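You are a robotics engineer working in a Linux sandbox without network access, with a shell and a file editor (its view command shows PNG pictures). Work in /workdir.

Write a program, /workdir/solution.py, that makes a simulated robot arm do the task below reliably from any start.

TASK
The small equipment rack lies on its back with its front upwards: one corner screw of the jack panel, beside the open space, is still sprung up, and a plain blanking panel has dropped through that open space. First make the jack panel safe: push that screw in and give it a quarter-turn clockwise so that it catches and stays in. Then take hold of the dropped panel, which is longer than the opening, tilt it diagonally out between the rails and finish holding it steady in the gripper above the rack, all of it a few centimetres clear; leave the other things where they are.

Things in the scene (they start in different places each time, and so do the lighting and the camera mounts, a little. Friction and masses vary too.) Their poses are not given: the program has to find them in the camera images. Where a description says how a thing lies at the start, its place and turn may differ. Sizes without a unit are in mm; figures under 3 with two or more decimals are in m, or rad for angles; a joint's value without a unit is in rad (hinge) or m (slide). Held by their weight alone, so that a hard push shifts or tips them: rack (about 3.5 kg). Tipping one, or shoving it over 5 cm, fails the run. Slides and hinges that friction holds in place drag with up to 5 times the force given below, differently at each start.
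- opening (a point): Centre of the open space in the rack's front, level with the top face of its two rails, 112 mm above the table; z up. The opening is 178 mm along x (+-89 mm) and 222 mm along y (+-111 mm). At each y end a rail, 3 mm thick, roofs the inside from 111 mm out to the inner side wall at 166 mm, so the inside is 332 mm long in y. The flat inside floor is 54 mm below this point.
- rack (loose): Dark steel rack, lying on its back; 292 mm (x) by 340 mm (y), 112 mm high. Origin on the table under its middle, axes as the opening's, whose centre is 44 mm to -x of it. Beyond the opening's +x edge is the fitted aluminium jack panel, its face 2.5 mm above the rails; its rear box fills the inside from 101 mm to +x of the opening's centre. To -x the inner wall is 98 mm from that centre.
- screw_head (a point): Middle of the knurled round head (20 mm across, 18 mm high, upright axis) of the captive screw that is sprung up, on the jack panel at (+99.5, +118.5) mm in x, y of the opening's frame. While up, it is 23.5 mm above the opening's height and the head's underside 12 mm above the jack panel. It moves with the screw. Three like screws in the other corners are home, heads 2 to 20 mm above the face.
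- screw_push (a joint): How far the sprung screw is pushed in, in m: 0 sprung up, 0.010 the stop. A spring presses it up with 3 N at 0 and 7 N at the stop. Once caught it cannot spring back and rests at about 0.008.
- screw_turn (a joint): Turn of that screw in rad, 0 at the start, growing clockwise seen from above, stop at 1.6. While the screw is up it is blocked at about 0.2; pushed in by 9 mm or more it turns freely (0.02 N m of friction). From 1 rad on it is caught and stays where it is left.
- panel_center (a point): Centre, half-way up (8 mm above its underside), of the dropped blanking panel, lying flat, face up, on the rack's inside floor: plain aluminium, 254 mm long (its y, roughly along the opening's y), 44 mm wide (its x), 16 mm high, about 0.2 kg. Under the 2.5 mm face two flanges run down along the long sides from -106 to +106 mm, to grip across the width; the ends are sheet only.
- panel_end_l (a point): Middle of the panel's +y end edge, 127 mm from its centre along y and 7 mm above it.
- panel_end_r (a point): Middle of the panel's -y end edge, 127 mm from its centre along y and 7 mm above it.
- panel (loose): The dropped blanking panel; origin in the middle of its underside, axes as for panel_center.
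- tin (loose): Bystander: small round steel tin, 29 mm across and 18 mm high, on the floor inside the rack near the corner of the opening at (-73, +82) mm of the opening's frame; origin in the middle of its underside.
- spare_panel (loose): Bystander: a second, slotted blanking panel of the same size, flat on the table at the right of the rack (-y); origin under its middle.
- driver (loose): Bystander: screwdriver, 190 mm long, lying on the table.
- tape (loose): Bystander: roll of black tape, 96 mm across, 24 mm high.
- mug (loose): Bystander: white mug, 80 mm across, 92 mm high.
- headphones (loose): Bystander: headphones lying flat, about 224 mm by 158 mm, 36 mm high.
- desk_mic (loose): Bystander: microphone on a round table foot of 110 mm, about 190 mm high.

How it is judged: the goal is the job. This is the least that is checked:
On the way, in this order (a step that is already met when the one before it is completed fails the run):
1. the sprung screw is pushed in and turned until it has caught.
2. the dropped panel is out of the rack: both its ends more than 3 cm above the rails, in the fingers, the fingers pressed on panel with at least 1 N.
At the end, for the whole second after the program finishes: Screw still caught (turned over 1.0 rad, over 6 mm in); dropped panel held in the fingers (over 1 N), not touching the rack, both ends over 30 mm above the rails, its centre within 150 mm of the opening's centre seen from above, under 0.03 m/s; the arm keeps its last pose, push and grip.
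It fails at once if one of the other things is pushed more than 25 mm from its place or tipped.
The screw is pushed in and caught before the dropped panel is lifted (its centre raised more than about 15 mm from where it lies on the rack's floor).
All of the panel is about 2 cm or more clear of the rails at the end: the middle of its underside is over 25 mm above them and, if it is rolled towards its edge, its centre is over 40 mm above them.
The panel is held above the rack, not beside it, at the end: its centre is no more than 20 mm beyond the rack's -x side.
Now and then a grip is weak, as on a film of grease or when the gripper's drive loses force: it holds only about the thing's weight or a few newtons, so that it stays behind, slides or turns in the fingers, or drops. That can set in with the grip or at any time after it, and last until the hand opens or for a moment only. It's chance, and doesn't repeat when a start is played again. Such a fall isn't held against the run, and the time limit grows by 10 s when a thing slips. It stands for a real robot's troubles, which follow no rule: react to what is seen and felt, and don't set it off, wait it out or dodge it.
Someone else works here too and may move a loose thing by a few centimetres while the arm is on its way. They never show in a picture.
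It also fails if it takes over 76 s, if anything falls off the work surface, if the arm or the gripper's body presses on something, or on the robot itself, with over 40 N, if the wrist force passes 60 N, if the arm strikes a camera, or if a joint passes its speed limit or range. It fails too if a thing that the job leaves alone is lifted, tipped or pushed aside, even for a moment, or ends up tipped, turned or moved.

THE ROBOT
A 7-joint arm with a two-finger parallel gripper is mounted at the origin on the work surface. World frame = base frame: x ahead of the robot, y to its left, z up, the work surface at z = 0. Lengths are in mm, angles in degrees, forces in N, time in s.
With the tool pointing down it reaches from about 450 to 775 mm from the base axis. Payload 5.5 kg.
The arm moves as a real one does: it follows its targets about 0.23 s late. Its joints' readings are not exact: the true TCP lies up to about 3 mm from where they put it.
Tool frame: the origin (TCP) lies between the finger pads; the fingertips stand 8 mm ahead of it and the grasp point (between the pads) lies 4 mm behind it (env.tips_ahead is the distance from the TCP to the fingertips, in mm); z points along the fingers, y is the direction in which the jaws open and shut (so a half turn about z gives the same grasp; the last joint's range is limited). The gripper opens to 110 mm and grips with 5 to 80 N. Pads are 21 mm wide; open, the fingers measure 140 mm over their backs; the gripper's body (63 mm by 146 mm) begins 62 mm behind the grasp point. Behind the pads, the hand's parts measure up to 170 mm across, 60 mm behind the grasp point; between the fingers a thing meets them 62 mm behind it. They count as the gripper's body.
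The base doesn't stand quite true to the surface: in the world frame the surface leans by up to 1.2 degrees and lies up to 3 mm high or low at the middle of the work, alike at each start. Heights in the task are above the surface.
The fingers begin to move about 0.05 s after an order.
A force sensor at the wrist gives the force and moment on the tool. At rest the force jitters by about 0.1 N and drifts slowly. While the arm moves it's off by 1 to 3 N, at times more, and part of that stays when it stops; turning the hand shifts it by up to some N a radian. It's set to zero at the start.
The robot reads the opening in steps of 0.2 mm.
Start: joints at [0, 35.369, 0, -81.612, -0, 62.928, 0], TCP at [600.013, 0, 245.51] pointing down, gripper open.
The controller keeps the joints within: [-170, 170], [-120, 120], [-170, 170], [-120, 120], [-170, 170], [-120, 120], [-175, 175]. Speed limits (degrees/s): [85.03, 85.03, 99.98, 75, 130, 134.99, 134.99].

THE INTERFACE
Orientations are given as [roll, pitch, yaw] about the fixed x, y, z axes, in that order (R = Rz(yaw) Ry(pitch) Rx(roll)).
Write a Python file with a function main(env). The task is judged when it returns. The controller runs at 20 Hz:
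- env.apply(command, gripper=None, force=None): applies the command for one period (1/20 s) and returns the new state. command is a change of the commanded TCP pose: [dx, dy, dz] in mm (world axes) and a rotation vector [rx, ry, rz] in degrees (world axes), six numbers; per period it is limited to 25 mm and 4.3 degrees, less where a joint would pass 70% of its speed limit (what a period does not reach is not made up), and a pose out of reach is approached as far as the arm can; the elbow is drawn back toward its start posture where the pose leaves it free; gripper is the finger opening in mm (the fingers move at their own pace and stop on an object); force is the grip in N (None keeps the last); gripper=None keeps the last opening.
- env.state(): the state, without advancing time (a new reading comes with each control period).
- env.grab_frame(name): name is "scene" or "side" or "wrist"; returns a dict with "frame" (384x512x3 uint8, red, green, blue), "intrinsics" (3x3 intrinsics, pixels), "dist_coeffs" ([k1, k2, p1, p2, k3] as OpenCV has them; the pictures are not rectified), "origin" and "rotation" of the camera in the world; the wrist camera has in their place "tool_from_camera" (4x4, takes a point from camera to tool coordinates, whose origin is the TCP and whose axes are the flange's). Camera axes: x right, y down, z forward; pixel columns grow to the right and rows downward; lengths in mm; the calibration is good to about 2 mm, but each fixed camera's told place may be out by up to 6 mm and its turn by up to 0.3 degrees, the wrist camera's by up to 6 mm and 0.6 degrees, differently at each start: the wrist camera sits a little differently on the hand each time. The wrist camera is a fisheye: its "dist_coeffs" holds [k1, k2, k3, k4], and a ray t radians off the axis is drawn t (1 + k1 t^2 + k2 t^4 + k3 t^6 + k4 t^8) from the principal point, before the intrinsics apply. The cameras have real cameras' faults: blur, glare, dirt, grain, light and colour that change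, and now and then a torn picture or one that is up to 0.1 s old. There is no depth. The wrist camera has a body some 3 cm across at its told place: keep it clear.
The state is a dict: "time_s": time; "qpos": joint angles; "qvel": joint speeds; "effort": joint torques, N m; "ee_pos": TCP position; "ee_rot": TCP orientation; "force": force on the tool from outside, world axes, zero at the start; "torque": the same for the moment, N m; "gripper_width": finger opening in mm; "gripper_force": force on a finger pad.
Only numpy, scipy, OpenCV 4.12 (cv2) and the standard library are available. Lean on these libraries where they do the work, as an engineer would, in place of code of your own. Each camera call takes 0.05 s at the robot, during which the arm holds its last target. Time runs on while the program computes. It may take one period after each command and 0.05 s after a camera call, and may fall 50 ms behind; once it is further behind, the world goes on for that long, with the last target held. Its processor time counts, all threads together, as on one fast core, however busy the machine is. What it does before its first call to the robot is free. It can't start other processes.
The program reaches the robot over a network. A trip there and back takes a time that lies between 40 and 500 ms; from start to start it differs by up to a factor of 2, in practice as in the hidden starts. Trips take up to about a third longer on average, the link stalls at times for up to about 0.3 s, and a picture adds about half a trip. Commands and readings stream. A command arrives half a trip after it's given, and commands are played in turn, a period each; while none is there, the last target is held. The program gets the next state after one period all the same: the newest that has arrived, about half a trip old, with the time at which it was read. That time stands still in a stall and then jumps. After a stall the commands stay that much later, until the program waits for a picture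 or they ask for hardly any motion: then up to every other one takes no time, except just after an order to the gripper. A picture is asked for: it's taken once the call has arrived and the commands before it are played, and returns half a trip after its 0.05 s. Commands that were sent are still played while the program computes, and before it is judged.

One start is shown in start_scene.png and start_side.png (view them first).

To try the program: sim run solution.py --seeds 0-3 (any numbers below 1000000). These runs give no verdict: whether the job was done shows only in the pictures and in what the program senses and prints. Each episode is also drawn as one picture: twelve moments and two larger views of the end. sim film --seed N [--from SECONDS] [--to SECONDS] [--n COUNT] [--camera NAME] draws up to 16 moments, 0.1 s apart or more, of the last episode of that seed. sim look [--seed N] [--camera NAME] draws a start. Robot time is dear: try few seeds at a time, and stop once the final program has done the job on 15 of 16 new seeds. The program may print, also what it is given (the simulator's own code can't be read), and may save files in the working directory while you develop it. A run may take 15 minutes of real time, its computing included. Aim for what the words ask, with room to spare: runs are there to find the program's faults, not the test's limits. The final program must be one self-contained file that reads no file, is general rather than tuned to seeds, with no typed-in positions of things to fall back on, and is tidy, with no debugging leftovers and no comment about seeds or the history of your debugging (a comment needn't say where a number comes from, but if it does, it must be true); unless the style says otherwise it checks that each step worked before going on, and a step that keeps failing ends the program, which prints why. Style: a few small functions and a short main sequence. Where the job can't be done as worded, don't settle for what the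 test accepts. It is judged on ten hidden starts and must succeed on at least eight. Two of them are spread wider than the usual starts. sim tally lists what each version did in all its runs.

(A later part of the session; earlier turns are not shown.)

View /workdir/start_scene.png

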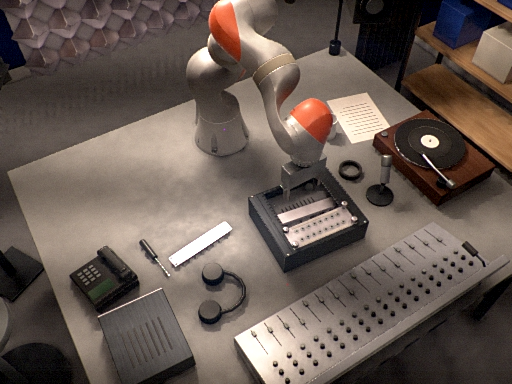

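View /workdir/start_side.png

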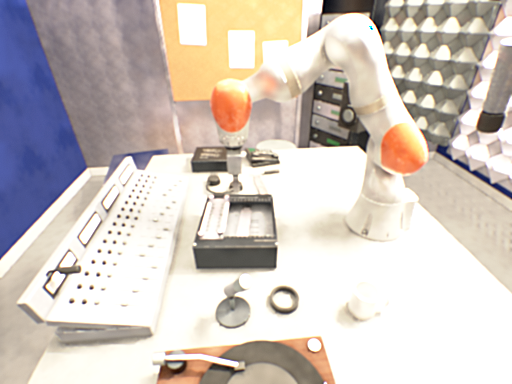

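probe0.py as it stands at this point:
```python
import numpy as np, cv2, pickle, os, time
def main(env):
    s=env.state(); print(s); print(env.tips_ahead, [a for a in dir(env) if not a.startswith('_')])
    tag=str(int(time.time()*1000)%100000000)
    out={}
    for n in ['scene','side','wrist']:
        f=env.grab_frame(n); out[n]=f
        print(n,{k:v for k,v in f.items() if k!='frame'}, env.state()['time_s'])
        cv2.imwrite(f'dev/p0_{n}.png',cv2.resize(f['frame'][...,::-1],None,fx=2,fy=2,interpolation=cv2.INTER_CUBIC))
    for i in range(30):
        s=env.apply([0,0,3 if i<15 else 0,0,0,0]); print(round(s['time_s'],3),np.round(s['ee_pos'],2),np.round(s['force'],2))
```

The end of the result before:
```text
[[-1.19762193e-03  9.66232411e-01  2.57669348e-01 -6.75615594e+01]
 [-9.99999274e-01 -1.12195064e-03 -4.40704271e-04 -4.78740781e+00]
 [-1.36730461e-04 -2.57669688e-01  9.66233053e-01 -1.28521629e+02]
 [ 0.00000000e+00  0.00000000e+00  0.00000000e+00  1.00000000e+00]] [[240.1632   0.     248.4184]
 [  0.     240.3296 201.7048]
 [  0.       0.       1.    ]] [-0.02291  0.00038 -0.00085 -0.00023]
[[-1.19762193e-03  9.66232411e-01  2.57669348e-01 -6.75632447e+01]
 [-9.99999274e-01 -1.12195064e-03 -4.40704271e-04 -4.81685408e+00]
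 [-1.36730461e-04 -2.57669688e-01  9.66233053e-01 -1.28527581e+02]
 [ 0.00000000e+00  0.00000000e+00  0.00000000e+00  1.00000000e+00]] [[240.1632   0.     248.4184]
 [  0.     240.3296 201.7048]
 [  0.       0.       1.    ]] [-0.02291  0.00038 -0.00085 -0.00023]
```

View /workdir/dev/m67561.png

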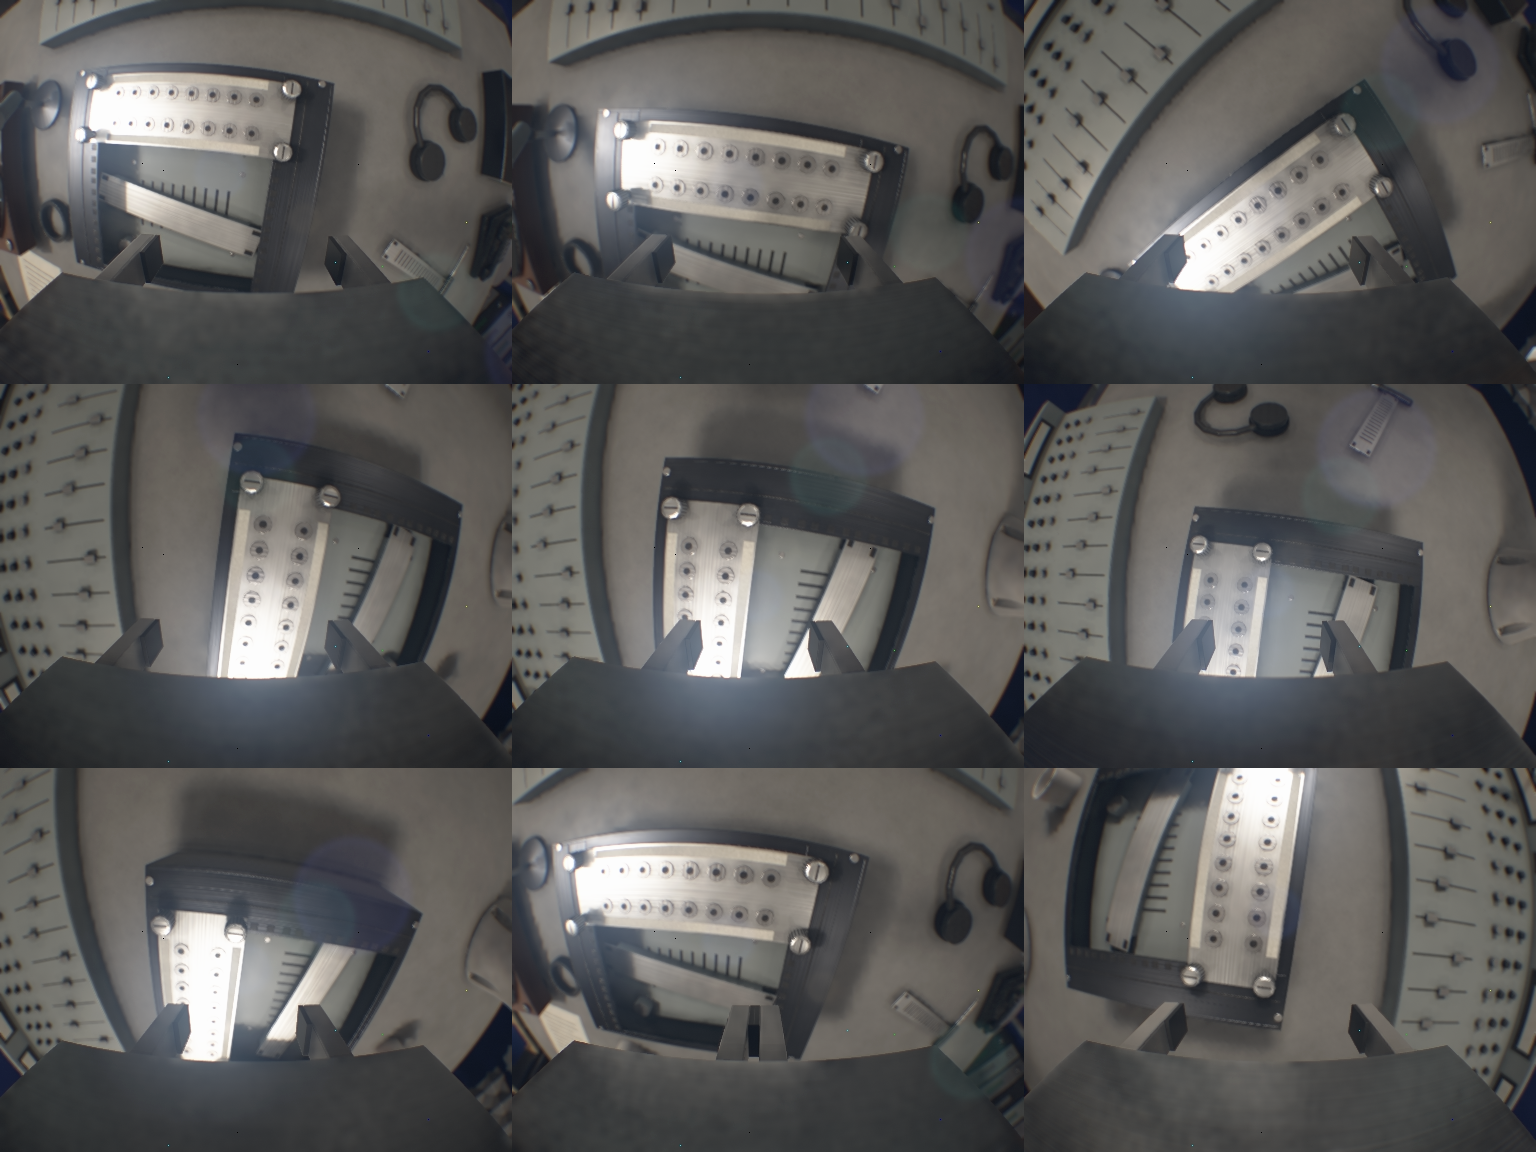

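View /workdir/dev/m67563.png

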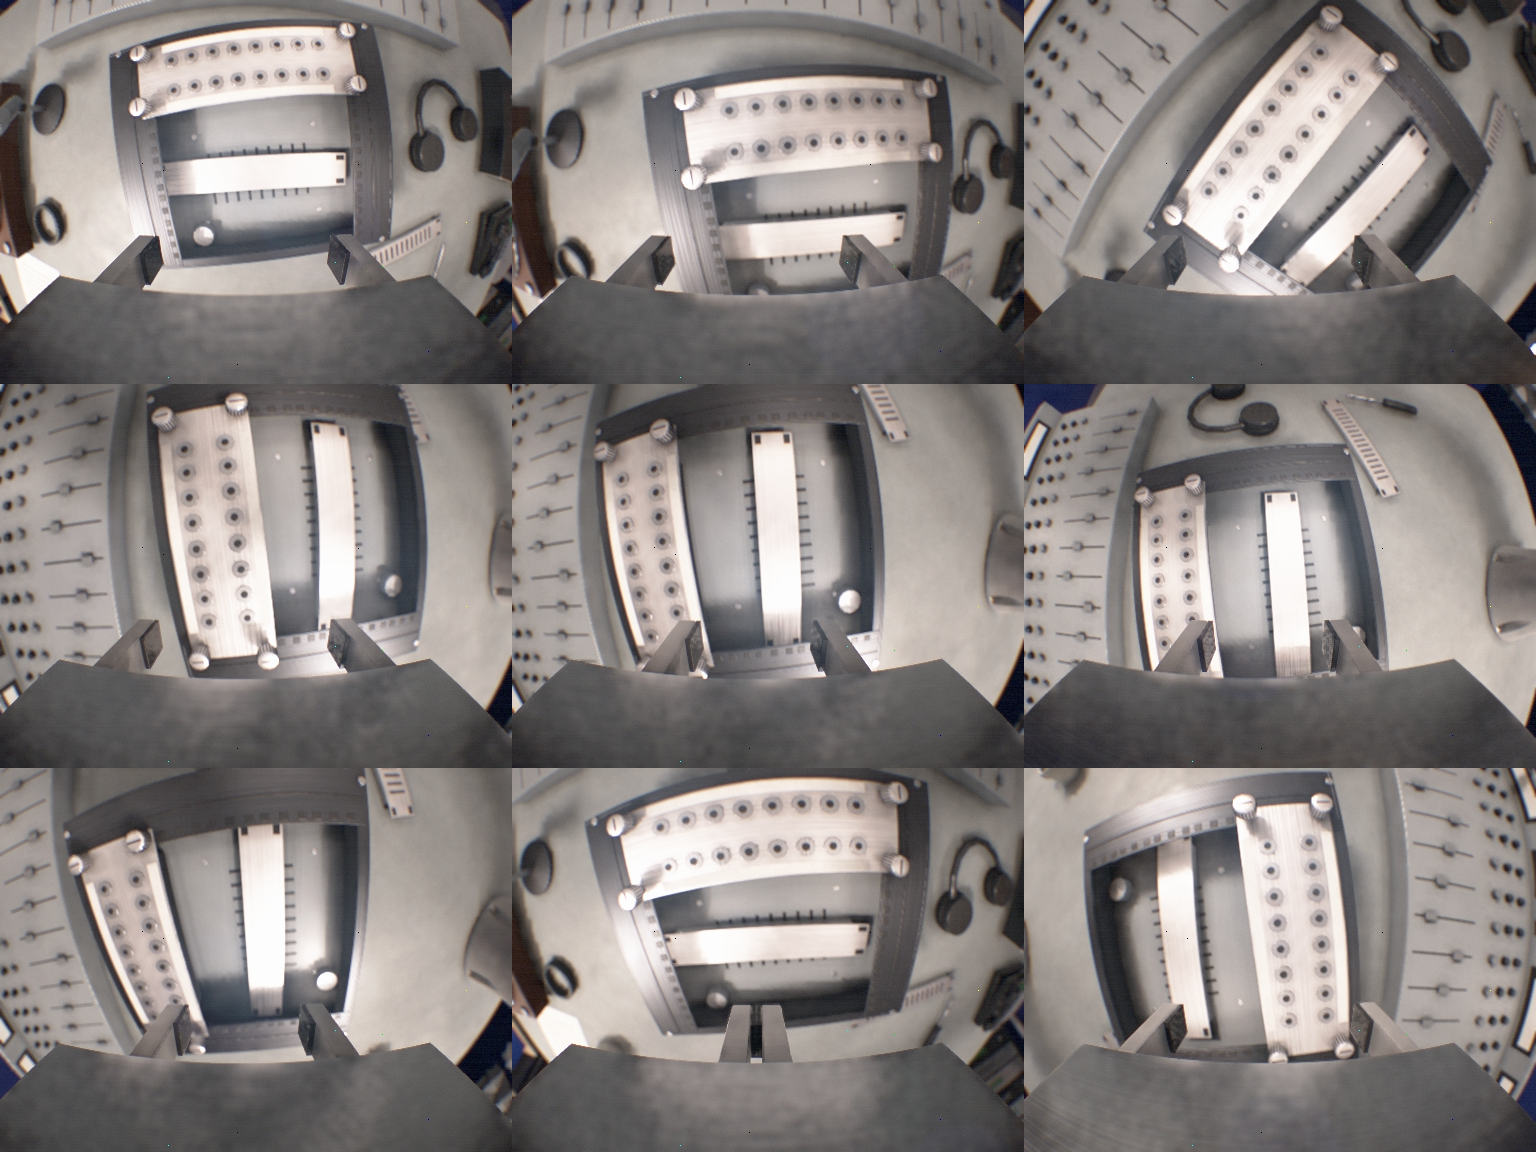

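```bash
cd /workdir; cat > dev/lib0.py <<'E'
import numpy as np, cv2, pickle
from scipy.spatial.transform import Rotation as Rot
def T(R=np.eye(3),p=(0,0,0)):
    M=np.eye(4);M[:3,:3]=R;M[:3,3]=p;return M
def X6(v): return T(Rot.from_rotvec(v[3:],degrees=True).as_matrix(),v[:3])
def tool(s): return T(Rot.from_euler('xyz',s['ee_rot'],degrees=True).as_matrix(),s['ee_pos'])
def proj(f,C,P):
    q=(P-C[:3,3])@C[:3,:3]; r=np.hypot(q[...,0],q[...,1])+1e-9; t=np.arctan2(r,q[...,2]); k=f['dist_coeffs'];K=f['intrinsics']
    d=t*(1+k[0]*t**2+k[1]*t**4+k[2]*t**6+k[3]*t**8)/r
    return np.stack([q[...,0]*d*K[0,0]+K[0,2],q[...,1]*d*K[1,1]+K[1,2]],-1)
def ortho(f,C,F,xs,ys,z):
    X,Y=np.meshgrid(xs,ys,indexing='ij');P=np.stack([X,Y,X*0+z],-1)@F[:3,:3].T+F[:3,3]
    uv=proj(f,C,P).astype(np.float32); return cv2.remap(f['frame'],uv[...,0],uv[...,1],cv2.INTER_CUBIC)
E
cd dev; python3 -c "
from lib0 import *
v=pickle.load(open('v_67563.pkl','rb'))
o=[]
for i in [1,3,8]:
  f,s=v[i]; o.append(ortho(f,tool(s)@f['tool_from_camera'],np.eye(4),np.arange(850,500,-.5),np.arange(200,-200,-.5),114.5)[...,::-1])
cv2.imwrite('o.png',np.hstack(o[:2]))"
```

View /workdir/dev/o.png

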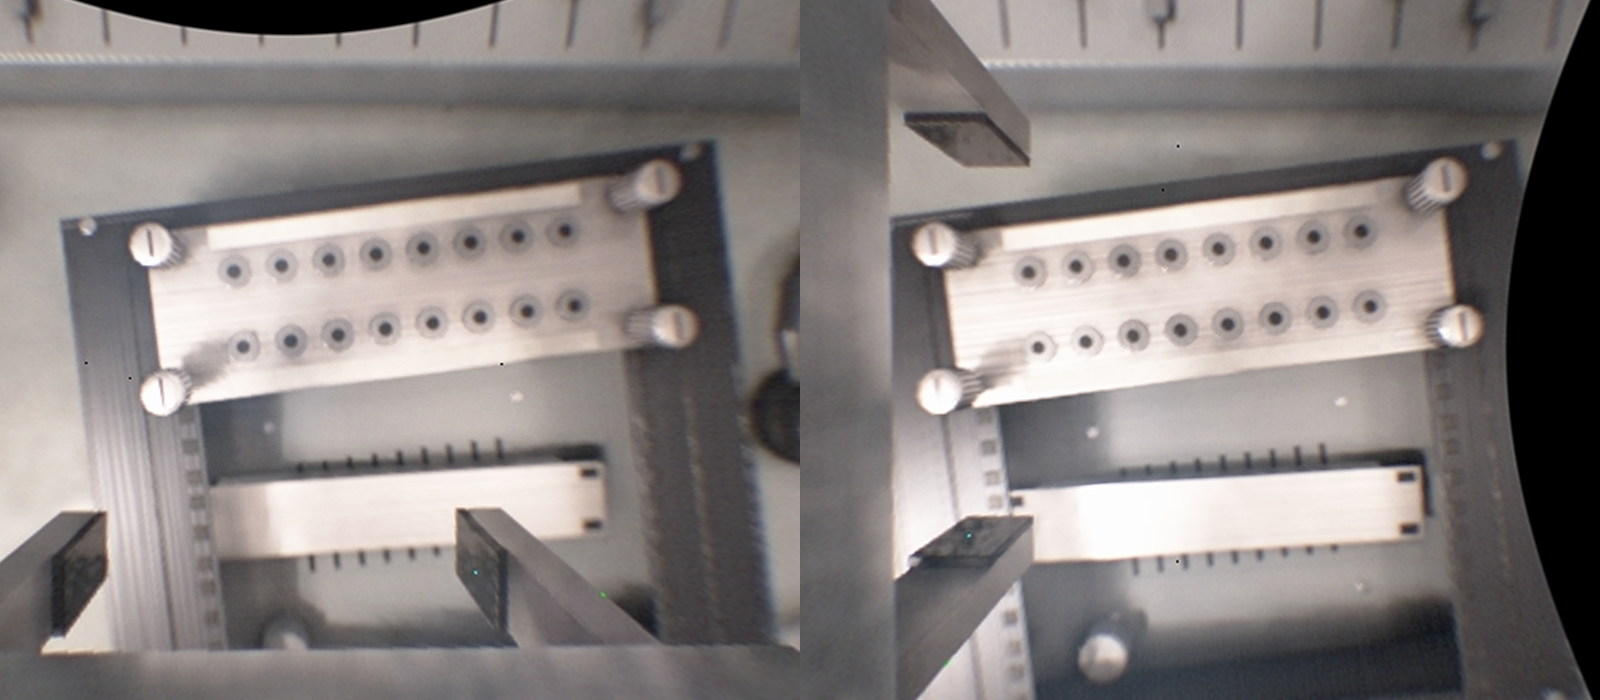

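```bash
cd /workdir/dev; cat > ba0.py <<'E'
from lib0 import *
from scipy.optimize import least_squares
import sys
def gray(f): return np.log(cv2.medianBlur(f['frame'],3).astype(np.float32).mean(2)*0+f['frame'].astype(np.float32).mean(2)+8)
def grid(p=24,r=19): return np.array([[133.5+a*r,(j-3.5)*p,0] for a in(-1,1) for j in range(8)])
def og(f,C,F,xs,ys,z):
    g=dict(f);g['frame']=gray(f);return ortho(g,C,F,xs,ys,z)
def blob(o,res): return cv2.GaussianBlur(o,(0,0),4/res)-cv2.GaussianBlur(o,(0,0),1.6/res)
def obs(f,C,F,win):
    xs=np.arange(95,172,.5);ys=np.arange(-105,105,.5);b=blob(og(f,C,F,xs,ys,0),.5);out=[]
    for k,g in enumerate(grid()):
        i,j=int((g[0]-95)*2),int((g[1]+105)*2);w=int(win*2);p=b[i-w:i+w+1,j-w:j+w+1];a,c=np.unravel_index(p.argmax(),p.shape)
        if p.max()<.04 or min(a,c)==0 or max(a,c)==2*w: continue
        da=.5*(p[a-1,c]-p[a+1,c])/(p[a-1,c]-2*p[a,c]+p[a+1,c]);dc=.5*(p[a,c-1]-p[a,c+1])/(p[a,c-1]-2*p[a,c]+p[a,c+1])
        P=np.array([xs[i-w+a]+da/2,ys[j-w+c]+dc/2,0])@F[:3,:3].T+F[:3,3]
        uv=proj(f,C,P)
        if uv[1]<232: out.append((k,*uv,p.max()))
    return np.array(out)
for n in ['67563','67561']:
  v=pickle.load(open(f'v_{n}.pkl','rb'))
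  f,s=v[0];C=tool(s)@f['tool_from_camera']
  xs=np.arange(500,900,1.);ys=np.arange(-220,220,1.);b=np.clip(blob(og(f,C,np.eye(4),xs,ys,116),1),-.1,.1);b=cv2.GaussianBlur(b,(0,0),1)
  best=(-9,)
  for a in np.arange(-25,25,1.):
    R=Rot.from_euler('z',a,degrees=True).as_matrix();g=np.round((grid()-[133.5,0,0])@R.T).astype(int)
    S=sum(np.roll(b,(-x,-y),(0,1)) for x,y,_ in g);i,j=np.unravel_index(S.argmax(),S.shape)
    if S.max()>best[0]:best=(S.max(),np.r_[np.array([xs[i],ys[j],116])-R@[133.5,0,0],0,0,a])
  print(best)
  x=np.r_[best[1],np.zeros(6),24,19]
  for win in [9,5,3]:
    O=[obs(f,tool(s)@f['tool_from_camera']@X6(x[6:12]),X6(x[:6]),win) for f,s in v]
    def res(x,split=False):
        F=X6(x[:6]);G=grid(*x[12:14])@F[:3,:3].T+F[:3,3]
        r=[(proj(f,tool(s)@f['tool_from_camera']@X6(x[6:12]),G[o[:,0].astype(int)])-o[:,1:3]) for (f,s),o in zip(v,O)]
        return r if split else np.concatenate(r).ravel()
    x=least_squares(res,x,loss='cauchy',f_scale=.5 if win<9 else 3).x
  np.set_printoptions(suppress=True,precision=2,linewidth=150);print(x)
  for r,o in zip(res(x,True),O):print(len(r),r.mean(0),r.std(0),np.median(o[:,3]),o[:,3].min())
  pickle.dump(x,open(f'x_{n}.pkl','wb'))
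E
python3 ba0.py
```

```text
(np.float32(1.5976661), array([573.49508876, -19.26955734, 116.        ,   0.        ,
         0.        ,   7.        ]))
[575.05 -17.67 112.77  -0.11  -0.02   7.26  -3.78  -1.68   0.52  -0.01   0.57  -0.06  24.03  19.02]
16 [-0.12  0.15] [0.08 0.06] 0.41736936569213867 0.3701634407043457
16 [0.19 0.11] [0.08 0.05] 0.39927124977111816 0.31672000885009766
16 [-0.08 -0.04] [0.04 0.1 ] 0.43671321868896484 0.32868528366088867
14 [-0.24  0.02] [0.06 0.1 ] 0.44527125358581543 0.40645885467529297
14 [0.06 0.18] [0.05 0.07] 0.4124751091003418 0.3303642272949219
10 [-0.11 -0.23] [0.2  0.03] 0.4242823123931885 0.3946986198425293
12 [1.12 0.05] [0.09 0.07] 0.3626861572265625 0.2707071304321289
16 [ 0.18 -0.18] [0.09 0.06] 0.4199364185333252 0.32457971572875977
14 [-0.13 -0.15] [0.09 0.12] 0.38097214698791504 0.328244686126709
(np.float32(1.4930506), array([521.8 ,  89.58, 116.  ,   0.  ,   0.  ,  -8.  ]))
[524.08  92.74 112.79  -0.18  -0.02  -7.17  -1.02  -2.08  -2.64  -0.06  -0.15  -0.62  24.04  19.03]
16 [-0.03  0.01] [0.05 0.05] 0.3444817066192627 0.11734342575073242
16 [0.07 0.11] [0.1  0.04] 0.35407471656799316 0.2881011962890625
8 [-0.11 -0.09] [0.08 0.05] 0.32862305641174316 0.3034682273864746
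8 [-0.23  0.01] [0.06 0.08] 0.33562779426574707 0.31937265396118164
6 [0.08 0.16] [0.06 0.07] 0.31739258766174316 0.3099379539489746
4 [ 0.01 -0.25] [0.07 0.07] 0.18700575828552246 0.18274307250976562
6 [1.03 0.17] [0.07 0.07] 0.27114009857177734 0.1010890007019043
16 [ 0.07 -0.11] [0.09 0.06] 0.317873477935791 0.1769857406616211
16 [-0.05 -0.04] [0.08 0.1 ] 0.35521411895751953 0.15289545059204102
```

```bash
cd /workdir/dev; cat > ba1.py <<'E'
from lib0 import *
rows=[]
for n in ['67563','67561']:
  v=pickle.load(open(f'v_{n}.pkl','rb'));x=pickle.load(open(f'x_{n}.pkl','rb'));F=X6(x[:6])
  Cs=[tool(s)@f['tool_from_camera']@X6(x[6:12]) for f,s in v]
  for cx,cy,zs in [(99.5,118.5,np.arange(22,36,.5)),(167.5,118.5,np.arange(12,26,.5)),(99.5,-118.5,np.arange(12,26,.5)),(167.5,-118.5,np.arange(12,26,.5))]:
    use=[i for i in range(9) if i!=6 and 15<proj(v[i][0],Cs[i],F[:3,:3]@[cx,cy,20]+F[:3,3])[1]<225]
    sc=[]
    for z in zs:
      o=[ortho(v[i][0],Cs[i],F,cx+np.arange(9,-9.1,-.25),cy+np.arange(9,-9.1,-.25),z).astype(np.float32).mean(2) for i in use]
      o=[a-cv2.GaussianBlur(a,(0,0),8) for a in o];o=[a/a.std() for a in o];sc.append(np.mean(o,0).std())
    z=zs[np.argmax(sc)];print(n,cx,cy,use,z,max(sc))
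    o=np.mean([ortho(v[i][0],Cs[i],F,cx+np.arange(16,-16.01,-.1),cy+np.arange(16,-16.01,-.1),z) for i in use],0).astype(np.uint8)
    cv2.circle(o,(160,160),100,(255,0,0),1);cv2.drawMarker(o,(160,160),(0,255,0));rows.append(o[...,::-1])
cv2.imwrite('o.png',np.vstack([np.hstack(rows[:4]),np.hstack(rows[4:])]))
n='67563';v=pickle.load(open(f'v_{n}.pkl','rb'));x=pickle.load(open(f'x_{n}.pkl','rb'));F=X6(x[:6])
Cs=[tool(s)@f['tool_from_camera']@X6(x[6:12]) for f,s in v]
ims=[]
for i,z in [(0,-4),(4,-42)]:
  o=np.ascontiguousarray(ortho(v[i][0],Cs[i],F,np.arange(200,-110,-.5),np.arange(180,-180,-.5),z)[...,::-1])
  cv2.rectangle(o,(360-222,400-178),(360+222,400+178),(0,255,0));cv2.rectangle(o,(360-254,400-356),(360+254,400-178),(0,0,255));ims.append(o)
cv2.imwrite('o2.png',np.hstack(ims))
E
python3 ba1.py
```

View /workdir/dev/o.png

View /workdir/dev/o2.png

```text
67563 99.5 118.5 [0, 1, 7, 8] 27.0 0.9112304
67563 167.5 118.5 [0, 1, 2, 7, 8] 17.0 0.97028553
67563 99.5 -118.5 [0, 1, 2, 3, 4, 5, 7] 17.0 0.9282963
67563 167.5 -118.5 [0, 1, 3, 4, 5, 7] 16.0 0.9391289
67561 99.5 118.5 [0, 1, 7] 27.0 0.90136874
67561 167.5 118.5 [0, 1, 7] 13.5 0.9164361
67561 99.5 -118.5 [0, 2, 3, 4, 5, 7, 8] 15.5 0.90781265
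67561 167.5 -118.5 [0, 1, 2, 3, 4, 5, 7, 8] 16.5 0.89291847
```

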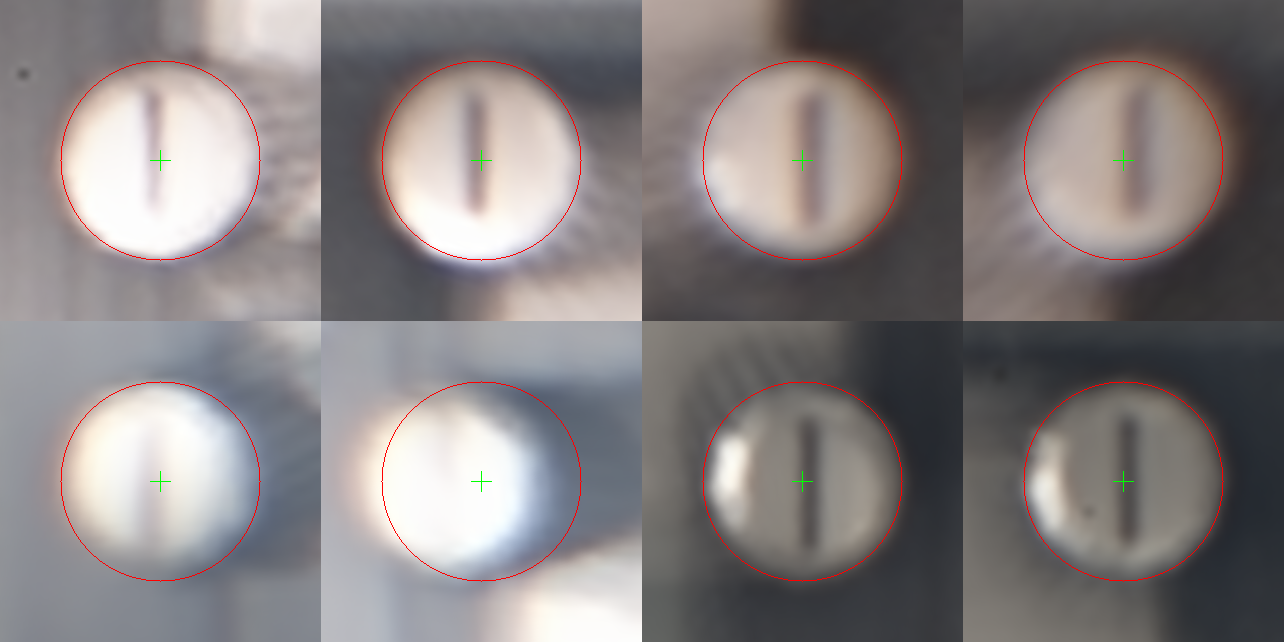

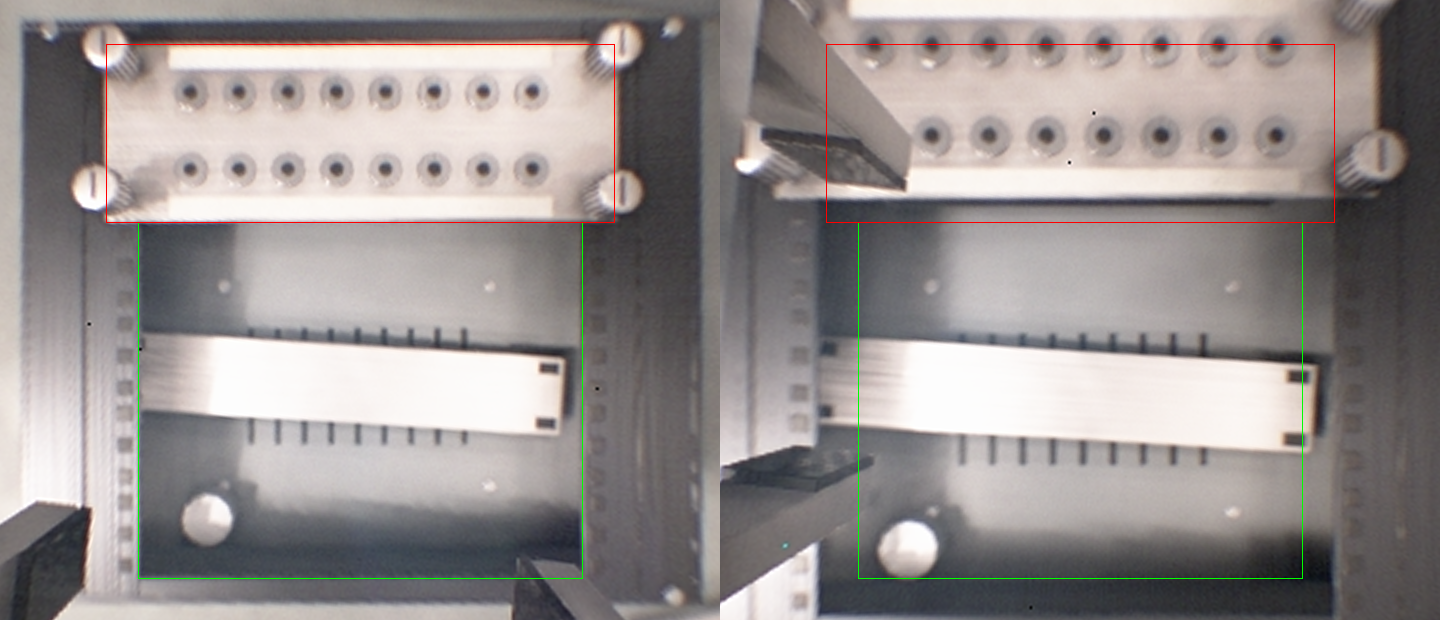

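```bash
cd /workdir; cat > solution.py <<'E'
"""Lock the jack panel's sprung screw, then lift the dropped panel out of the rack.

Everything is seen with the wrist camera. The jack panel's 16 sockets give the
rack's pose and the camera's true place on the hand; the dropped panel is found
by its outline and the slots in its ends. Lengths are in mm, angles in degrees,
poses are 4x4 matrices. The rack's frame is that of its opening; the panel's
frame lies in the middle of its face.
"""
import cv2
import numpy as np
from scipy.optimize import least_squares, minimize
from scipy.spatial import cKDTree
from scipy.spatial.transform import Rotation

# The rack, in its own frame.
RAIL_HEIGHT, FLOOR = 112.0, -54.0
OPENING = np.array([89.0, 111.0])
SCREW_XY, SCREW_TOP = (99.5, 118.5), 32.5
SOCKET_PITCH, SOCKET_Z = 24.0, 4.7
SOCKETS = np.array([[x, (j - 3.5) * SOCKET_PITCH, SOCKET_Z] for x in (114.5, 152.5) for j in range(8)])
JACK_ENDS = np.array([[[133.5, s * 115, 2.5], [133.5, s * 139, 2.5]] for s in (-1, 1)])

# The dropped panel.
HALF_LENGTH, WIDTH, HEIGHT = 127.0, 44.0, 16.0
SLOT_X, SLOT_Y = 16.0, 118.5
ON_FLOOR = FLOOR + HEIGHT

# The pinhole camera to which the fisheye's pictures are rectified.
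PINHOLE, PINHOLE_SIZE = np.array([[240.0, 0, 400], [0, 240.0, 310], [0, 0, 1]]), (800, 440)

DOWN = np.diag([-1.0, 1, -1, 1])    # the tool pointing down, its camera on the +x side
PERIOD = 0.05
ATTEMPTS = 4


class Failed(Exception):
    """A step did not work; the message says why."""


# ---------------------------------------------------------------- geometry

def pose(x=0.0, y=0.0, z=0.0, yaw=0.0, tilt=0.0):
    """Pose(s) at x, y, z, turned by yaw about z and then by tilt about their own x."""
    x, y, z, a, b = np.broadcast_arrays(x, y, z, np.radians(yaw), np.radians(tilt))
    ca, sa, cb, sb, o = np.cos(a), np.sin(a), np.cos(b), np.sin(b), np.zeros(a.shape)
    rows = [ca, -sa * cb, sa * sb, x, sa, ca * cb, -ca * sb, y, o, sb, cb, z, o, o, o, o + 1]
    return np.stack(rows, -1).reshape(a.shape + (4, 4))


def rigid(position, rotation):
    T = np.eye(4)
    T[:3, :3], T[:3, 3] = rotation.as_matrix(), position
    return T


def twist(v):
    """Pose from a shift and a rotation vector."""
    return rigid(v[:3], Rotation.from_rotvec(v[3:], degrees=True))


def difference(a, b):
    """Shift and rotation vector, in world axes, from pose a to pose b."""
    return np.r_[b[:3, 3] - a[:3, 3], Rotation.from_matrix(b[:3, :3] @ a[:3, :3].T).as_rotvec(degrees=True)]


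def transform(T, points):
    return points @ T[..., :3, :3].swapaxes(-1, -2) + T[..., None, :3, 3]


def project(points):
    """Pixels of points given in the camera's frame."""
    return points[..., :2] / np.maximum(points[..., 2:], 1) * PINHOLE[0, 0] + PINHOLE[:2, 2]


def grid(*axes):
    return np.stack(np.meshgrid(*axes, indexing="ij"), -1).reshape(-1, len(axes))


inv = np.linalg.inv


# ---------------------------------------------------------------- arm

class Arm:
    """Streams smooth, force-guarded moves and keeps track of the commanded pose."""

    def __init__(self, env):
        self.env, self.state = env, env.state()
        self.target = self.pose

    @property
    def pose(self):
        return rigid(self.state["ee_pos"], Rotation.from_euler("xyz", self.state["ee_rot"], degrees=True))

    @property
    def width(self):
        return self.state["gripper_width"]

    def step(self, target=None, **grip):
        target = self.target if target is None else target
        self.state = self.env.apply(difference(self.target, target), **grip)
        self.target = target

    def hold(self, seconds):
        """Stands still; returns the mean force and moment of the last readings."""
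        readings, end = [], self.state["time_s"] + seconds
        while self.state["time_s"] < end:
            self.step()
            readings.append(np.r_[self.state["force"], self.state["torque"]])
        return np.mean(readings[-4:], 0)

    def path(self, goal, speed, turn):
        """One pose per period on the straight way to goal, with gentle ends."""
        start, d = self.target, difference(self.target, goal)
        seconds = max(np.linalg.norm(d[:3]) / speed, abs(d[5]) / turn, np.linalg.norm(d[3:5]) / 25)
        ramp = np.arange(1, np.ceil(seconds / PERIOD) + 5)
        pace = np.minimum(np.minimum(ramp, ramp[::-1]), 5)
        for s in np.cumsum(pace) / pace.sum():
            yield rigid(start[:3, 3] + s * d[:3],
                        Rotation.from_rotvec(s * d[3:], degrees=True) * Rotation.from_matrix(start[:3, :3]))

    def move(self, *goals, speed=170, turn=72, limit=10.0, within=0.5):
        """Goes through the goals and waits to arrive; backs off and fails if the force changes by over limit."""
        rest = self.state["force"]

        def guarded_step(target=None):
            self.step(target)
            if np.linalg.norm(self.state["force"] - rest) > limit:
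                self.back_off()
                raise Failed("the hand ran into something")

        for goal in goals:
            for target in self.path(goal, speed, turn):
                guarded_step(target)
        for _ in range(2):
            end = self.state["time_s"] + 1.3
            while self.state["time_s"] < end:
                error = difference(self.pose, goal)
                if np.linalg.norm(error[:3]) < within and np.linalg.norm(error[3:]) < 0.6 * within:
                    return
                guarded_step()
            self.target = self.pose     # the controller has cut commands short
            for target in self.path(goal, speed / 2, turn / 2):
                guarded_step(target)
        raise Failed("the arm cannot reach its goal")

    def back_off(self):
        """Takes back the commands that ran ahead of the last reading."""
        for target in list(self.path(self.pose, 400, 80)):
            self.step(target)

    def creep(self, goal, done, speed=10, turn=30):
        """Goes towards goal until done(state); returns the pose read at that moment, or None."""
        for target in list(self.path(goal, speed, turn)) + [goal] * 14:
            self.step(target)
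            if done(self.state):
                return self.pose
        return None

    def open(self, width, wait=True):
        self.step(gripper=width)
        end = self.state["time_s"] + 2.5
        while wait and abs(self.width - width) > 2 and self.state["time_s"] < end:
            self.step()

    def grip(self, size, force):
        """Shuts the fingers on a thing of the given size."""
        self.step(gripper=0, force=force)
        end = self.state["time_s"] + 1.5
        while self.state["gripper_force"] < 0.7 * force and self.state["time_s"] < end:
            self.step()
        self.hold(0.15)
        if abs(self.width - size) > 3:
            raise Failed(f"the fingers shut to {self.width:.0f} mm instead of {size:.0f} mm")


# ---------------------------------------------------------------- seeing

class View:
    """A rectified wrist picture as log brightness; NaN where the hand is in the way."""

    def __init__(self, image, tool, mount):
        self.image, self.tool, self.camera = image, tool, tool @ mount

    def sample(self, points):
        """Brightness at an (n, m, 3) array of points in the camera's frame."""
        return cv2.remap(self.image, project(points).astype(np.float32), None, cv2.INTER_LINEAR,
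                         borderValue=np.nan)

    def contrast(self, rack, poses, probes):
        """For a thing at each of the poses in the rack, how much brighter the first point of each
        probe is than the second, from -1 to 1; NaN where either is hidden."""
        eye = inv(rack) @ self.camera
        points = transform(poses.astype(np.float32), probes.reshape(-1, 3).astype(np.float32))
        values = self.sample(transform(inv(eye).astype(np.float32), points))
        below = np.minimum(points[..., 2:], 0)
        crossing = points[..., :2] + (points[..., :2] - eye[:2, 3]) * below / (eye[2, 3] - below)
        values[(below[..., 0] < 0) & (np.abs(crossing) > OPENING - 1.5).any(-1)] = np.nan
        step = values[:, 0::2] - values[:, 1::2]
        return step / (np.abs(step) + 0.3)


class Camera:
    """The wrist camera, its place on the hand, and the rack's pose as last seen."""

    def __init__(self, arm):
        self.arm, self.maps, self.mount = arm, None, None
        self.rack = pose(z=RAIL_HEIGHT)

    def snap(self):
        shot = self.arm.env.grab_frame("wrist")
        self.arm.state = self.arm.env.state()
        if self.maps is None:
            self.mount = shot["tool_from_camera"]
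            self.maps = cv2.fisheye.initUndistortRectifyMap(
                shot["intrinsics"], shot["dist_coeffs"], np.eye(3), PINHOLE, PINHOLE_SIZE, cv2.CV_32FC1)
        light = np.log(cv2.GaussianBlur(shot["frame"].mean(2, dtype=np.float32), (0, 0), 0.6) + 8)
        image = cv2.remap(light, *self.maps, cv2.INTER_LINEAR, borderValue=np.nan)
        jaw = self.arm.width / 2
        fingers = [grid([-12, 12], [s * (jaw - 1.5), s * (jaw + 16)], [-66, 9]) for s in (-1, 1)]
        for part in fingers + [grid([-28, 60], [-85, 85], [-66])]:
            corners = project(transform(inv(self.mount), part)).astype(np.int32)
            cv2.fillConvexPoly(image, cv2.convexHull(corners), np.nan)
        return View(image, self.arm.pose, self.mount)

    def look(self):
        """Takes a picture and finds the rack in it."""
        for _ in range(3):
            view = self.snap()
            found = find_sockets(view, self.rack)
            if found:
                rack, view.sockets, view.pixels = found
                rack, _, error = fit_rack([view], rack, self.mount, mount_spread=0)
                if error < 1.5:
                    self.rack = rack
                    return view
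        raise Failed("the jack panel cannot be seen")


def dark_spots(view, plane):
    """Centres of the socket-sized dark spots, as x, y on the given plane."""
    size = 560
    corner = (inv(plane) @ view.camera)[:2, 3] - size / 2
    to_pixels = PINHOLE @ (inv(view.camera) @ plane @ pose(*corner))[:3, [0, 1, 3]]
    flat = cv2.warpPerspective(view.image, to_pixels, (size, size), flags=cv2.WARP_INVERSE_MAP | cv2.INTER_LINEAR,
                               borderValue=np.nan)
    spot = np.nan_to_num(cv2.GaussianBlur(flat, (15, 15), 4) - cv2.GaussianBlur(flat, (9, 9), 1.6))
    y, x = np.nonzero((spot == cv2.dilate(spot, np.ones((13, 13)))) & (spot > 0.04))
    centres = []
    for i, j in zip(x, y):
        patch = spot[j - 4:j + 5, i - 4:i + 5] - 0.4 * spot[j, i]
        if patch.shape == (9, 9) and max(patch[::8].max(), patch[:, ::8].max()) < 0.2 * spot[j, i]:
            m = cv2.moments(np.maximum(patch, 0))
            centres.append([i - 4 + m["m10"] / m["m00"], j - 4 + m["m01"] / m["m00"]])
    return np.reshape(centres, (-1, 2)) + corner


def find_sockets(view, rack):
    """Matches the socket grid in the plane of a rough rack pose: (pose, sockets seen, their pixels) or None."""
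    plane = rack @ pose(z=SOCKET_Z)
    spots = dark_spots(view, plane)
    gaps = spots[None] - spots[:, None]
    a, b = np.nonzero((np.abs(np.linalg.norm(gaps, axis=2) - SOCKET_PITCH) < 2.5)
                      & (gaps[..., 1] > 0.6 * SOCKET_PITCH))
    if len(a) < 3:
        return None
    yaw = np.degrees(np.arctan2(-gaps[a, b, 0], gaps[a, b, 1]))
    guesses = (pose(*spots[a].T, 0, yaw)[:, None] @ pose(*-SOCKETS[:, :2].T)).reshape(-1, 4, 4)
    distance, nearest = cKDTree(spots).query(transform(guesses, SOCKETS)[..., :2])
    ends = np.nan_to_num(view.contrast(rack, guesses, JACK_ENDS)).sum(1)
    best = np.argmax(np.maximum(1 - (distance / 8) ** 2, 0).sum(1) + 2 * ends)
    seen = distance[best] < 7
    if seen.sum() < 6:
        return None
    hits = np.c_[spots[nearest[best, seen]], np.zeros(seen.sum())]
    return rack @ guesses[best], SOCKETS[seen], project(transform(inv(view.camera) @ plane, hits))


def fit_rack(views, rack, mount, mount_spread):
    """Fits the rack's pose, and the camera's mount if it is given a spread, to the sockets in the views.
    Returns both and the worst view's median error in pixels."""
    lean = 1.0 if mount_spread else 0.002
    spread = np.array([100, 100, 3, lean, lean, 100] + [mount_spread] * 3 + [mount_spread / 10] * 3)

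    def errors(v):
        v = v * spread
        placed, eye = rack @ twist(v[:6]), mount @ twist(v[6:])
        return [project(transform(inv(w.tool @ eye) @ placed, w.sockets)) - w.pixels for w in views]

    fit = least_squares(lambda v: np.r_[np.concatenate(errors(v)).ravel() / 0.4, v], np.zeros(12),
                        loss="soft_l1", x_scale="jac", ftol=1e-4, max_nfev=40)
    v = fit.x * spread
    return rack @ twist(v[:6]), mount @ twist(v[6:]), max(np.median(np.hypot(*e.T)) for e in errors(fit.x))


def side_probes(gap, reach):
    """Pairs of points just inside and outside the panel's long edges."""
    return np.array([[[s * (WIDTH / 2 - gap), y, 0], [s * (WIDTH / 2 + gap), y, 0]]
                     for s in (-1, 1) for y in np.arange(-reach, reach + 1, 15)])


SIDES, ROUGH_SIDES = side_probes(1.3, 120), side_probes(2.5, 75)
ENDS = np.array([[[x, s * (HALF_LENGTH - 1.5), 0], [x, s * (HALF_LENGTH + 1.5), 0]]
                 for s in (-1, 1) for x in (-8, 0, 8)])
SLOTS = np.array([[[t * (SLOT_X + x0), s * (SLOT_Y + y0), 0], [t * (SLOT_X + x1), s * (SLOT_Y + y1), 0]]
                  for s in (-1, 1) for t in (-1, 1)
                  for x0, y0, x1, y1 in [(-5, -2, -1.5, -2), (-5, 2, -1.5, 2), (0, -7, 0, -3), (-10, 0, 0, 0)]])
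OUTLINE = np.concatenate([SIDES, ENDS, SLOTS])


def match(views, rack, poses, probes):
    """How well a panel at each of the poses in the rack explains the views."""
    return sum(np.nansum(view.contrast(rack, poses.reshape(-1, 4, 4), probes) - 0.1, 1) for view in views)


def polish(score, start, steps):
    """The nearby maximum of score; parameters whose step is zero stay as they are."""
    basis = np.diag(steps)[np.nonzero(steps)]
    simplex = np.vstack([np.zeros(len(basis)), np.eye(len(basis))])
    best = minimize(lambda v: -score(start + v @ basis)[0], simplex[0], method="Nelder-Mead",
                    options={"initial_simplex": simplex, "xatol": 0.1, "fatol": 0.05, "maxfev": 200})
    return start + best.x @ basis


def resting_planes():
    """Height at y = 0 and tilt of the panel's face: on the floor, across both rails, or leaning on one."""
    leaning = [(2.5, 10), (16.5, 13), (16.5, 15), (17, 17.5), (17, 20), (17, 23), (16, 3.5)]
    return [(ON_FLOOR, 0), (2.5, 0), (HEIGHT, 0)] + [
        (z - OPENING[1] * np.tan(np.radians(tilt)), s * tilt) for z, tilt in leaning for s in (-1, 1)]


def find_panel(views, rack, planes):
    """The panel's x, y, z, yaw and tilt in the rack: first its long edges, then its ends."""
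    def score(q):
        return match(views, rack, pose(*q.T), OUTLINE)

    found = []
    for z, tilt in planes:
        lines = grid(np.arange(-66, 67, 3), [0], [z], np.arange(-30, 31, 2), [tilt])
        fits = match(views, rack, pose(*lines.T), ROUGH_SIDES)
        found.append((fits.max(), lines[fits.argmax()]))
    panels = []
    for _, line in sorted(found, key=lambda f: -f[0])[:3]:
        free = float(line[2] != ON_FLOOR)
        line = polish(lambda q: match(views, rack, pose(*q.T), SIDES), line, [1, 0, 3 * free, 0.7, 1.5 * free])
        slid = line + np.outer(np.arange(-80, 81), np.r_[pose(*line)[:3, 1], 0, 0])
        panels.append(polish(score, slid[score(slid).argmax()], [0.7, 1, 2 * free, 0.4, free]))
    panel = max(panels, key=lambda q: score(q)[0])
    sides, slots = (np.concatenate([v.contrast(rack, pose(*panel)[None], p) for v in views]) for p in (SIDES, SLOTS))
    print(f"panel {panel.round(1)} sides {np.nanmean(sides):.2f} slots {np.nansum(slots):.1f}")
    if np.nansum(sides) < 2 * len(views) or np.nansum(slots) < 1.5:
        raise Failed("the dropped panel cannot be seen")
    return panel


# ---------------------------------------------------------------- the screw

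def over_screw(camera, tips_z, yaw=0.0):
    """Tool pose on the screw's axis with the fingertips at the given height in the rack."""
    return camera.rack @ pose(*SCREW_XY, tips_z + camera.arm.env.tips_ahead, yaw) @ DOWN


def calibrate(arm, camera):
    """Finds the rack and the camera's true mount from three views a quarter-turn apart."""
    views = [camera.look()]
    arm.move(camera.rack @ pose(115, 75, 80, -90) @ DOWN)
    views.append(camera.look())
    arm.open(0, wait=False)
    arm.move(over_screw(camera, SCREW_TOP + 24))
    views.append(camera.look())
    rack, mount, error = fit_rack(views, camera.rack, camera.mount, mount_spread=4)
    print(f"calibrated {error:.2f} {difference(camera.mount, mount).round(2)} rack {difference(np.eye(4), rack).round(2)}")
    if error > 0.8:
        raise Failed("the rack moved between the views")
    camera.rack, camera.mount = rack, mount


def line_up(arm, camera, tips_z):
    """Hovers over the screw until a fresh look agrees with the hand's place."""
    for _ in range(3):
        arm.move(over_screw(camera, tips_z))
        camera.look()
        if np.linalg.norm(difference(arm.target, over_screw(camera, tips_z))[:2]) < 4:
            return
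    raise Failed("the rack does not stay in place")


def feel_screw(arm, camera, depth):
    """Lowers the shut fingers on the screw; returns how far below its sprung height they met it, or None."""
    rest = arm.hold(0.2)[2]
    pressed = []

    def touching(state):
        pressed.append((state["force"][2] - rest > 1.8, arm.pose))
        return len(pressed) > 1 and pressed[-1][0] and pressed[-2][0]

    if arm.creep(over_screw(camera, SCREW_TOP - depth), touching) is None:
        return None
    return (inv(over_screw(camera, SCREW_TOP)) @ pressed[-2][1])[2, 3]


def push_and_turn(arm, camera):
    """Grips the screw's head, pushes it to its stop and turns it clockwise to the other stop."""
    grip_z = SCREW_TOP - 12
    arm.open(38)
    arm.move(over_screw(camera, grip_z), speed=60)
    rest = arm.hold(0.2)
    arm.grip(20, force=30)
    if arm.creep(over_screw(camera, grip_z - 7.5), lambda s: s["force"][2] - rest[2] > 12, speed=12) is not None:
        raise Failed("the screw is stuck")
    pushed = arm.creep(over_screw(camera, grip_z - 13), lambda s: s["force"][2] - rest[2] > 10, speed=2)
    if pushed is None:
        raise Failed("the fingers slid down the screw's head")
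    rest = arm.hold(0.5)
    start = arm.target
    stopped = arm.creep(start @ pose(yaw=105), lambda s: s["torque"][2] - rest[5] > 0.22, turn=35)
    if stopped is None:
        raise Failed("the fingers slid round the screw's head")
    print("turned", difference(start, stopped).round(1))


def lock_screw(arm, camera):
    arm.open(0)
    line_up(arm, camera, SCREW_TOP + 9)
    miss = feel_screw(arm, camera, 9)
    print("touch", miss)
    if miss is None:
        raise Failed("the screw is not where it was seen")
    camera.mount = pose(z=miss) @ camera.mount
    camera.rack = camera.rack @ pose(z=-miss)
    line_up(arm, camera, SCREW_TOP + 4)
    try:
        push_and_turn(arm, camera)
    finally:
        arm.open(38)
        arm.move(pose(z=30) @ arm.target, limit=40, within=3)
    arm.open(0)
    arm.move(over_screw(camera, SCREW_TOP + 3, -90))
    print("touch", feel_screw(arm, camera, 6))
    arm.move(over_screw(camera, SCREW_TOP + 20, -90), within=5)


# ---------------------------------------------------------------- the panel

GRASP = pose(z=-5, yaw=-90) @ DOWN      # the tool in the panel's frame


def in_hand(arm, camera, grasp):
    view = camera.snap()
    held = inv(camera.rack) @ view.tool @ inv(grasp)

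    def score(q):
        return match([view], camera.rack, held @ pose(*q.T), OUTLINE)
    shifts = grid([0], np.arange(-30, 31, 1.5), np.arange(-8, 5, 2), [0], np.arange(-8, 8.1, 1))
    q = polish(score, shifts[score(shifts).argmax()], [0.5, 1, 1, 0.3, 0.5])
    print("in hand", q.round(1), score(q).round(1), score(q * 0).round(1), arm.width, arm.state["force"].round(1))


def fetch_panel(arm, camera):
    arm.open(64, wait=False)
    views = []
    for x in (35, -25):
        arm.move(camera.rack @ pose(x, 80, 80, -90) @ DOWN)
        views.append(camera.look())
    panel = find_panel(views, camera.rack, resting_planes()[:1])
    arm.move(camera.rack @ pose(*panel) @ pose(z=62) @ GRASP)
    view = camera.look()
    find_panel([view], camera.rack, resting_planes()[:1])
    arm.move(camera.rack @ pose(*panel) @ pose(z=8) @ GRASP, speed=80, within=4)
    arm.move(camera.rack @ pose(*panel) @ GRASP, speed=20)
    arm.grip(WIDTH, 40)
    in_hand(arm, camera, GRASP)
    for q in [panel + [0, 0, 8, 0, 0], (0, 27, -30, 0, 0), (0, 31, 1, 0, -16), (0, -25, 17, 0, -16),
              (0, -25, 40, 0, -3), (0, 0, 66, 0, 0)]:
        arm.move(camera.rack @ pose(*q) @ GRASP, speed=60, within=1.5)
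        in_hand(arm, camera, GRASP)


def main(env):
    arm = Arm(env)
    camera = Camera(arm)
    calibrate(arm, camera)
    lock_screw(arm, camera)
    fetch_panel(arm, camera)
E
cat > dev/mk.py <<'E'
import sys
src=open('/workdir/solution.py').read()
hook=open(sys.argv[1]).read() if len(sys.argv)>1 else ''
open('/workdir/logged.py','w').write(src+'''

import pickle, time as _t, builtins
_main=main
class Spy:
    def __init__(s,env): s.env=env; s.log=[]; s.shots=[]; s.tips_ahead=env.tips_ahead
    def state(s): return s.env.state()
    def apply(s,c,**k):
        r=s.env.apply(c,**k); s.log.append((np.array(c),k,r)); return r
    def grab_frame(s,n):
        f=s.env.grab_frame(n); s.shots.append((f,s.env.state())); return f
'''+hook+'''
def main(env):
    spy=Spy(env); name='/workdir/dev/logs/%d.pkl'%(int(_t.time()*1000)%10**8)
    globals()['print']=lambda *a: builtins.print('%5.1f'%env.state()['time_s'],*a)
    print(name)
    try: _main(spy)
    finally: pickle.dump((spy.log,spy.shots),open(name,'wb'))
''')
E
mkdir -p dev/logs; cat > dev/t1.py <<'E'
import sys;sys.path.insert(0,'/workdir')
from solution import *
import pickle,time
np.set_printoptions(suppress=True,precision=2,linewidth=150)
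class Env:
    tips_ahead=8
    def __init__(s,shots): s.shots=shots;s.i=0
    def state(s): return s.shots[s.i][1]
    def grab_frame(s,n): return s.shots[s.i][0]
if __name__=='__main__':
 for n in ['67563','67561']:
  e=Env(pickle.load(open(f'/workdir/dev/v_{n}.pkl','rb')));c=Camera(Arm(e));V=[]
  for i in range(9):
    e.i=i;t=time.process_time()
    try: v=c.look();V.append(v);print(i,len(v.sockets),difference(np.eye(4),c.rack),round(time.process_time()-t,3))
    except Failed as x: print(i,x);V.append(None)
  for sub in [[0,3,1],[0,1,2,3,4,5,7,8]]:
    t=time.process_time();r,m,err=fit_rack([V[i] for i in sub if V[i]],c.rack,c.mount,4);print(difference(np.eye(4),r),difference(c.mount,m),err,time.process_time()-t)
  c.mount=m;c.rack=r;W=[]
  for i in [0,4]: e.i=i;W.append(c.look())
  for pl in [resting_planes()[:1],resting_planes()]:
    t=time.process_time();find_panel(W,r,pl);print(time.process_time()-t)
  cv2.imwrite(f'/workdir/dev/o{n}.png',np.nan_to_num(np.exp(W[1].image),nan=255))
E
python3 dev/t1.py
```

```text
0 16 [573.46 -18.77 109.78   0.     0.     7.  ] 0.042
1 16 [573.42 -18.77 108.51   0.     0.     7.07] 0.025
2 16 [572.59 -17.32 108.96   0.     0.     7.03] 0.023
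3 16 [573.04 -15.97 109.28   0.     0.     7.08] 0.022
4 13 [573.11 -16.56 110.64  -0.    -0.     7.14] 0.023
5 11 [573.39 -15.88 110.25  -0.    -0.     7.35] 0.021
6 12 [574.32 -17.21 111.36  -0.    -0.     6.97] 0.024
7 16 [573.71 -18.81 109.6   -0.    -0.     6.92] 0.03
8 16 [576.72 -18.97 109.72  -0.    -0.     7.12] 0.026
[574.86 -17.6  109.52  -0.01   0.02   7.38] [-1.28  2.67 -0.36  0.24  0.05 -0.31] 0.1621712450746736 0.013728636000000183
[575.   -17.56 108.57  -0.23  -0.02   7.24] [-1.47  3.59  0.67  0.48  0.01 -0.18] 0.3735948685288744 0.027823712
panel [  3.1   9.5 -38.   -3.4   0. ] sides 0.58 slots 17.0
0.022082036000000027
panel [  3.6  13.2 -36.4  -3.   -3.8] sides 0.61 slots 16.6
0.273869296
0 16 [522.6   90.93 105.79  -0.     0.    -7.66] 0.035
1 16 [522.09  92.31 105.89  -0.     0.    -7.8 ] 0.02
2 13 [521.54  95.07 105.92  -0.     0.    -7.92] 0.019
3 12 [522.66  96.83 105.87  -0.     0.    -7.8 ] 0.02
4 8 [523.07  95.5  105.85  -0.     0.    -7.64] 0.019
5 6 [523.6   95.08 104.33  -0.     0.    -7.74] 0.02
6 9 [523.9   95.56 107.14  -0.     0.    -7.55] 0.021
7 16 [521.57  91.82 105.84  -0.     0.    -7.71] 0.022
8 16 [527.06  91.83 106.32  -0.     0.    -7.75] 0.022
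[523.94  92.86 106.2   -0.12  -0.03  -7.17] [-2.33  1.07 -0.15 -0.32  0.03 -0.57] 0.1579082890951205 0.013192434999999891
[524.09  92.79 108.75  -0.19   0.11  -7.2 ] [-2.62  1.07 -2.22 -0.3   0.06 -0.53] 0.33828828144449213 0.027987471999999958
panel [ -5.   10.8 -38.  -12.3   0. ] sides 0.48 slots 13.6
0.022664776000000053
panel [ -5.   10.8 -38.  -12.3   0. ] sides 0.48 slots 13.6
0.2428175800000001
[ WARN:0@0.894] global loadsave.cpp:1063 imwrite_ Unsupported depth image for selected encoder is fallbacked to CV_8U.
```

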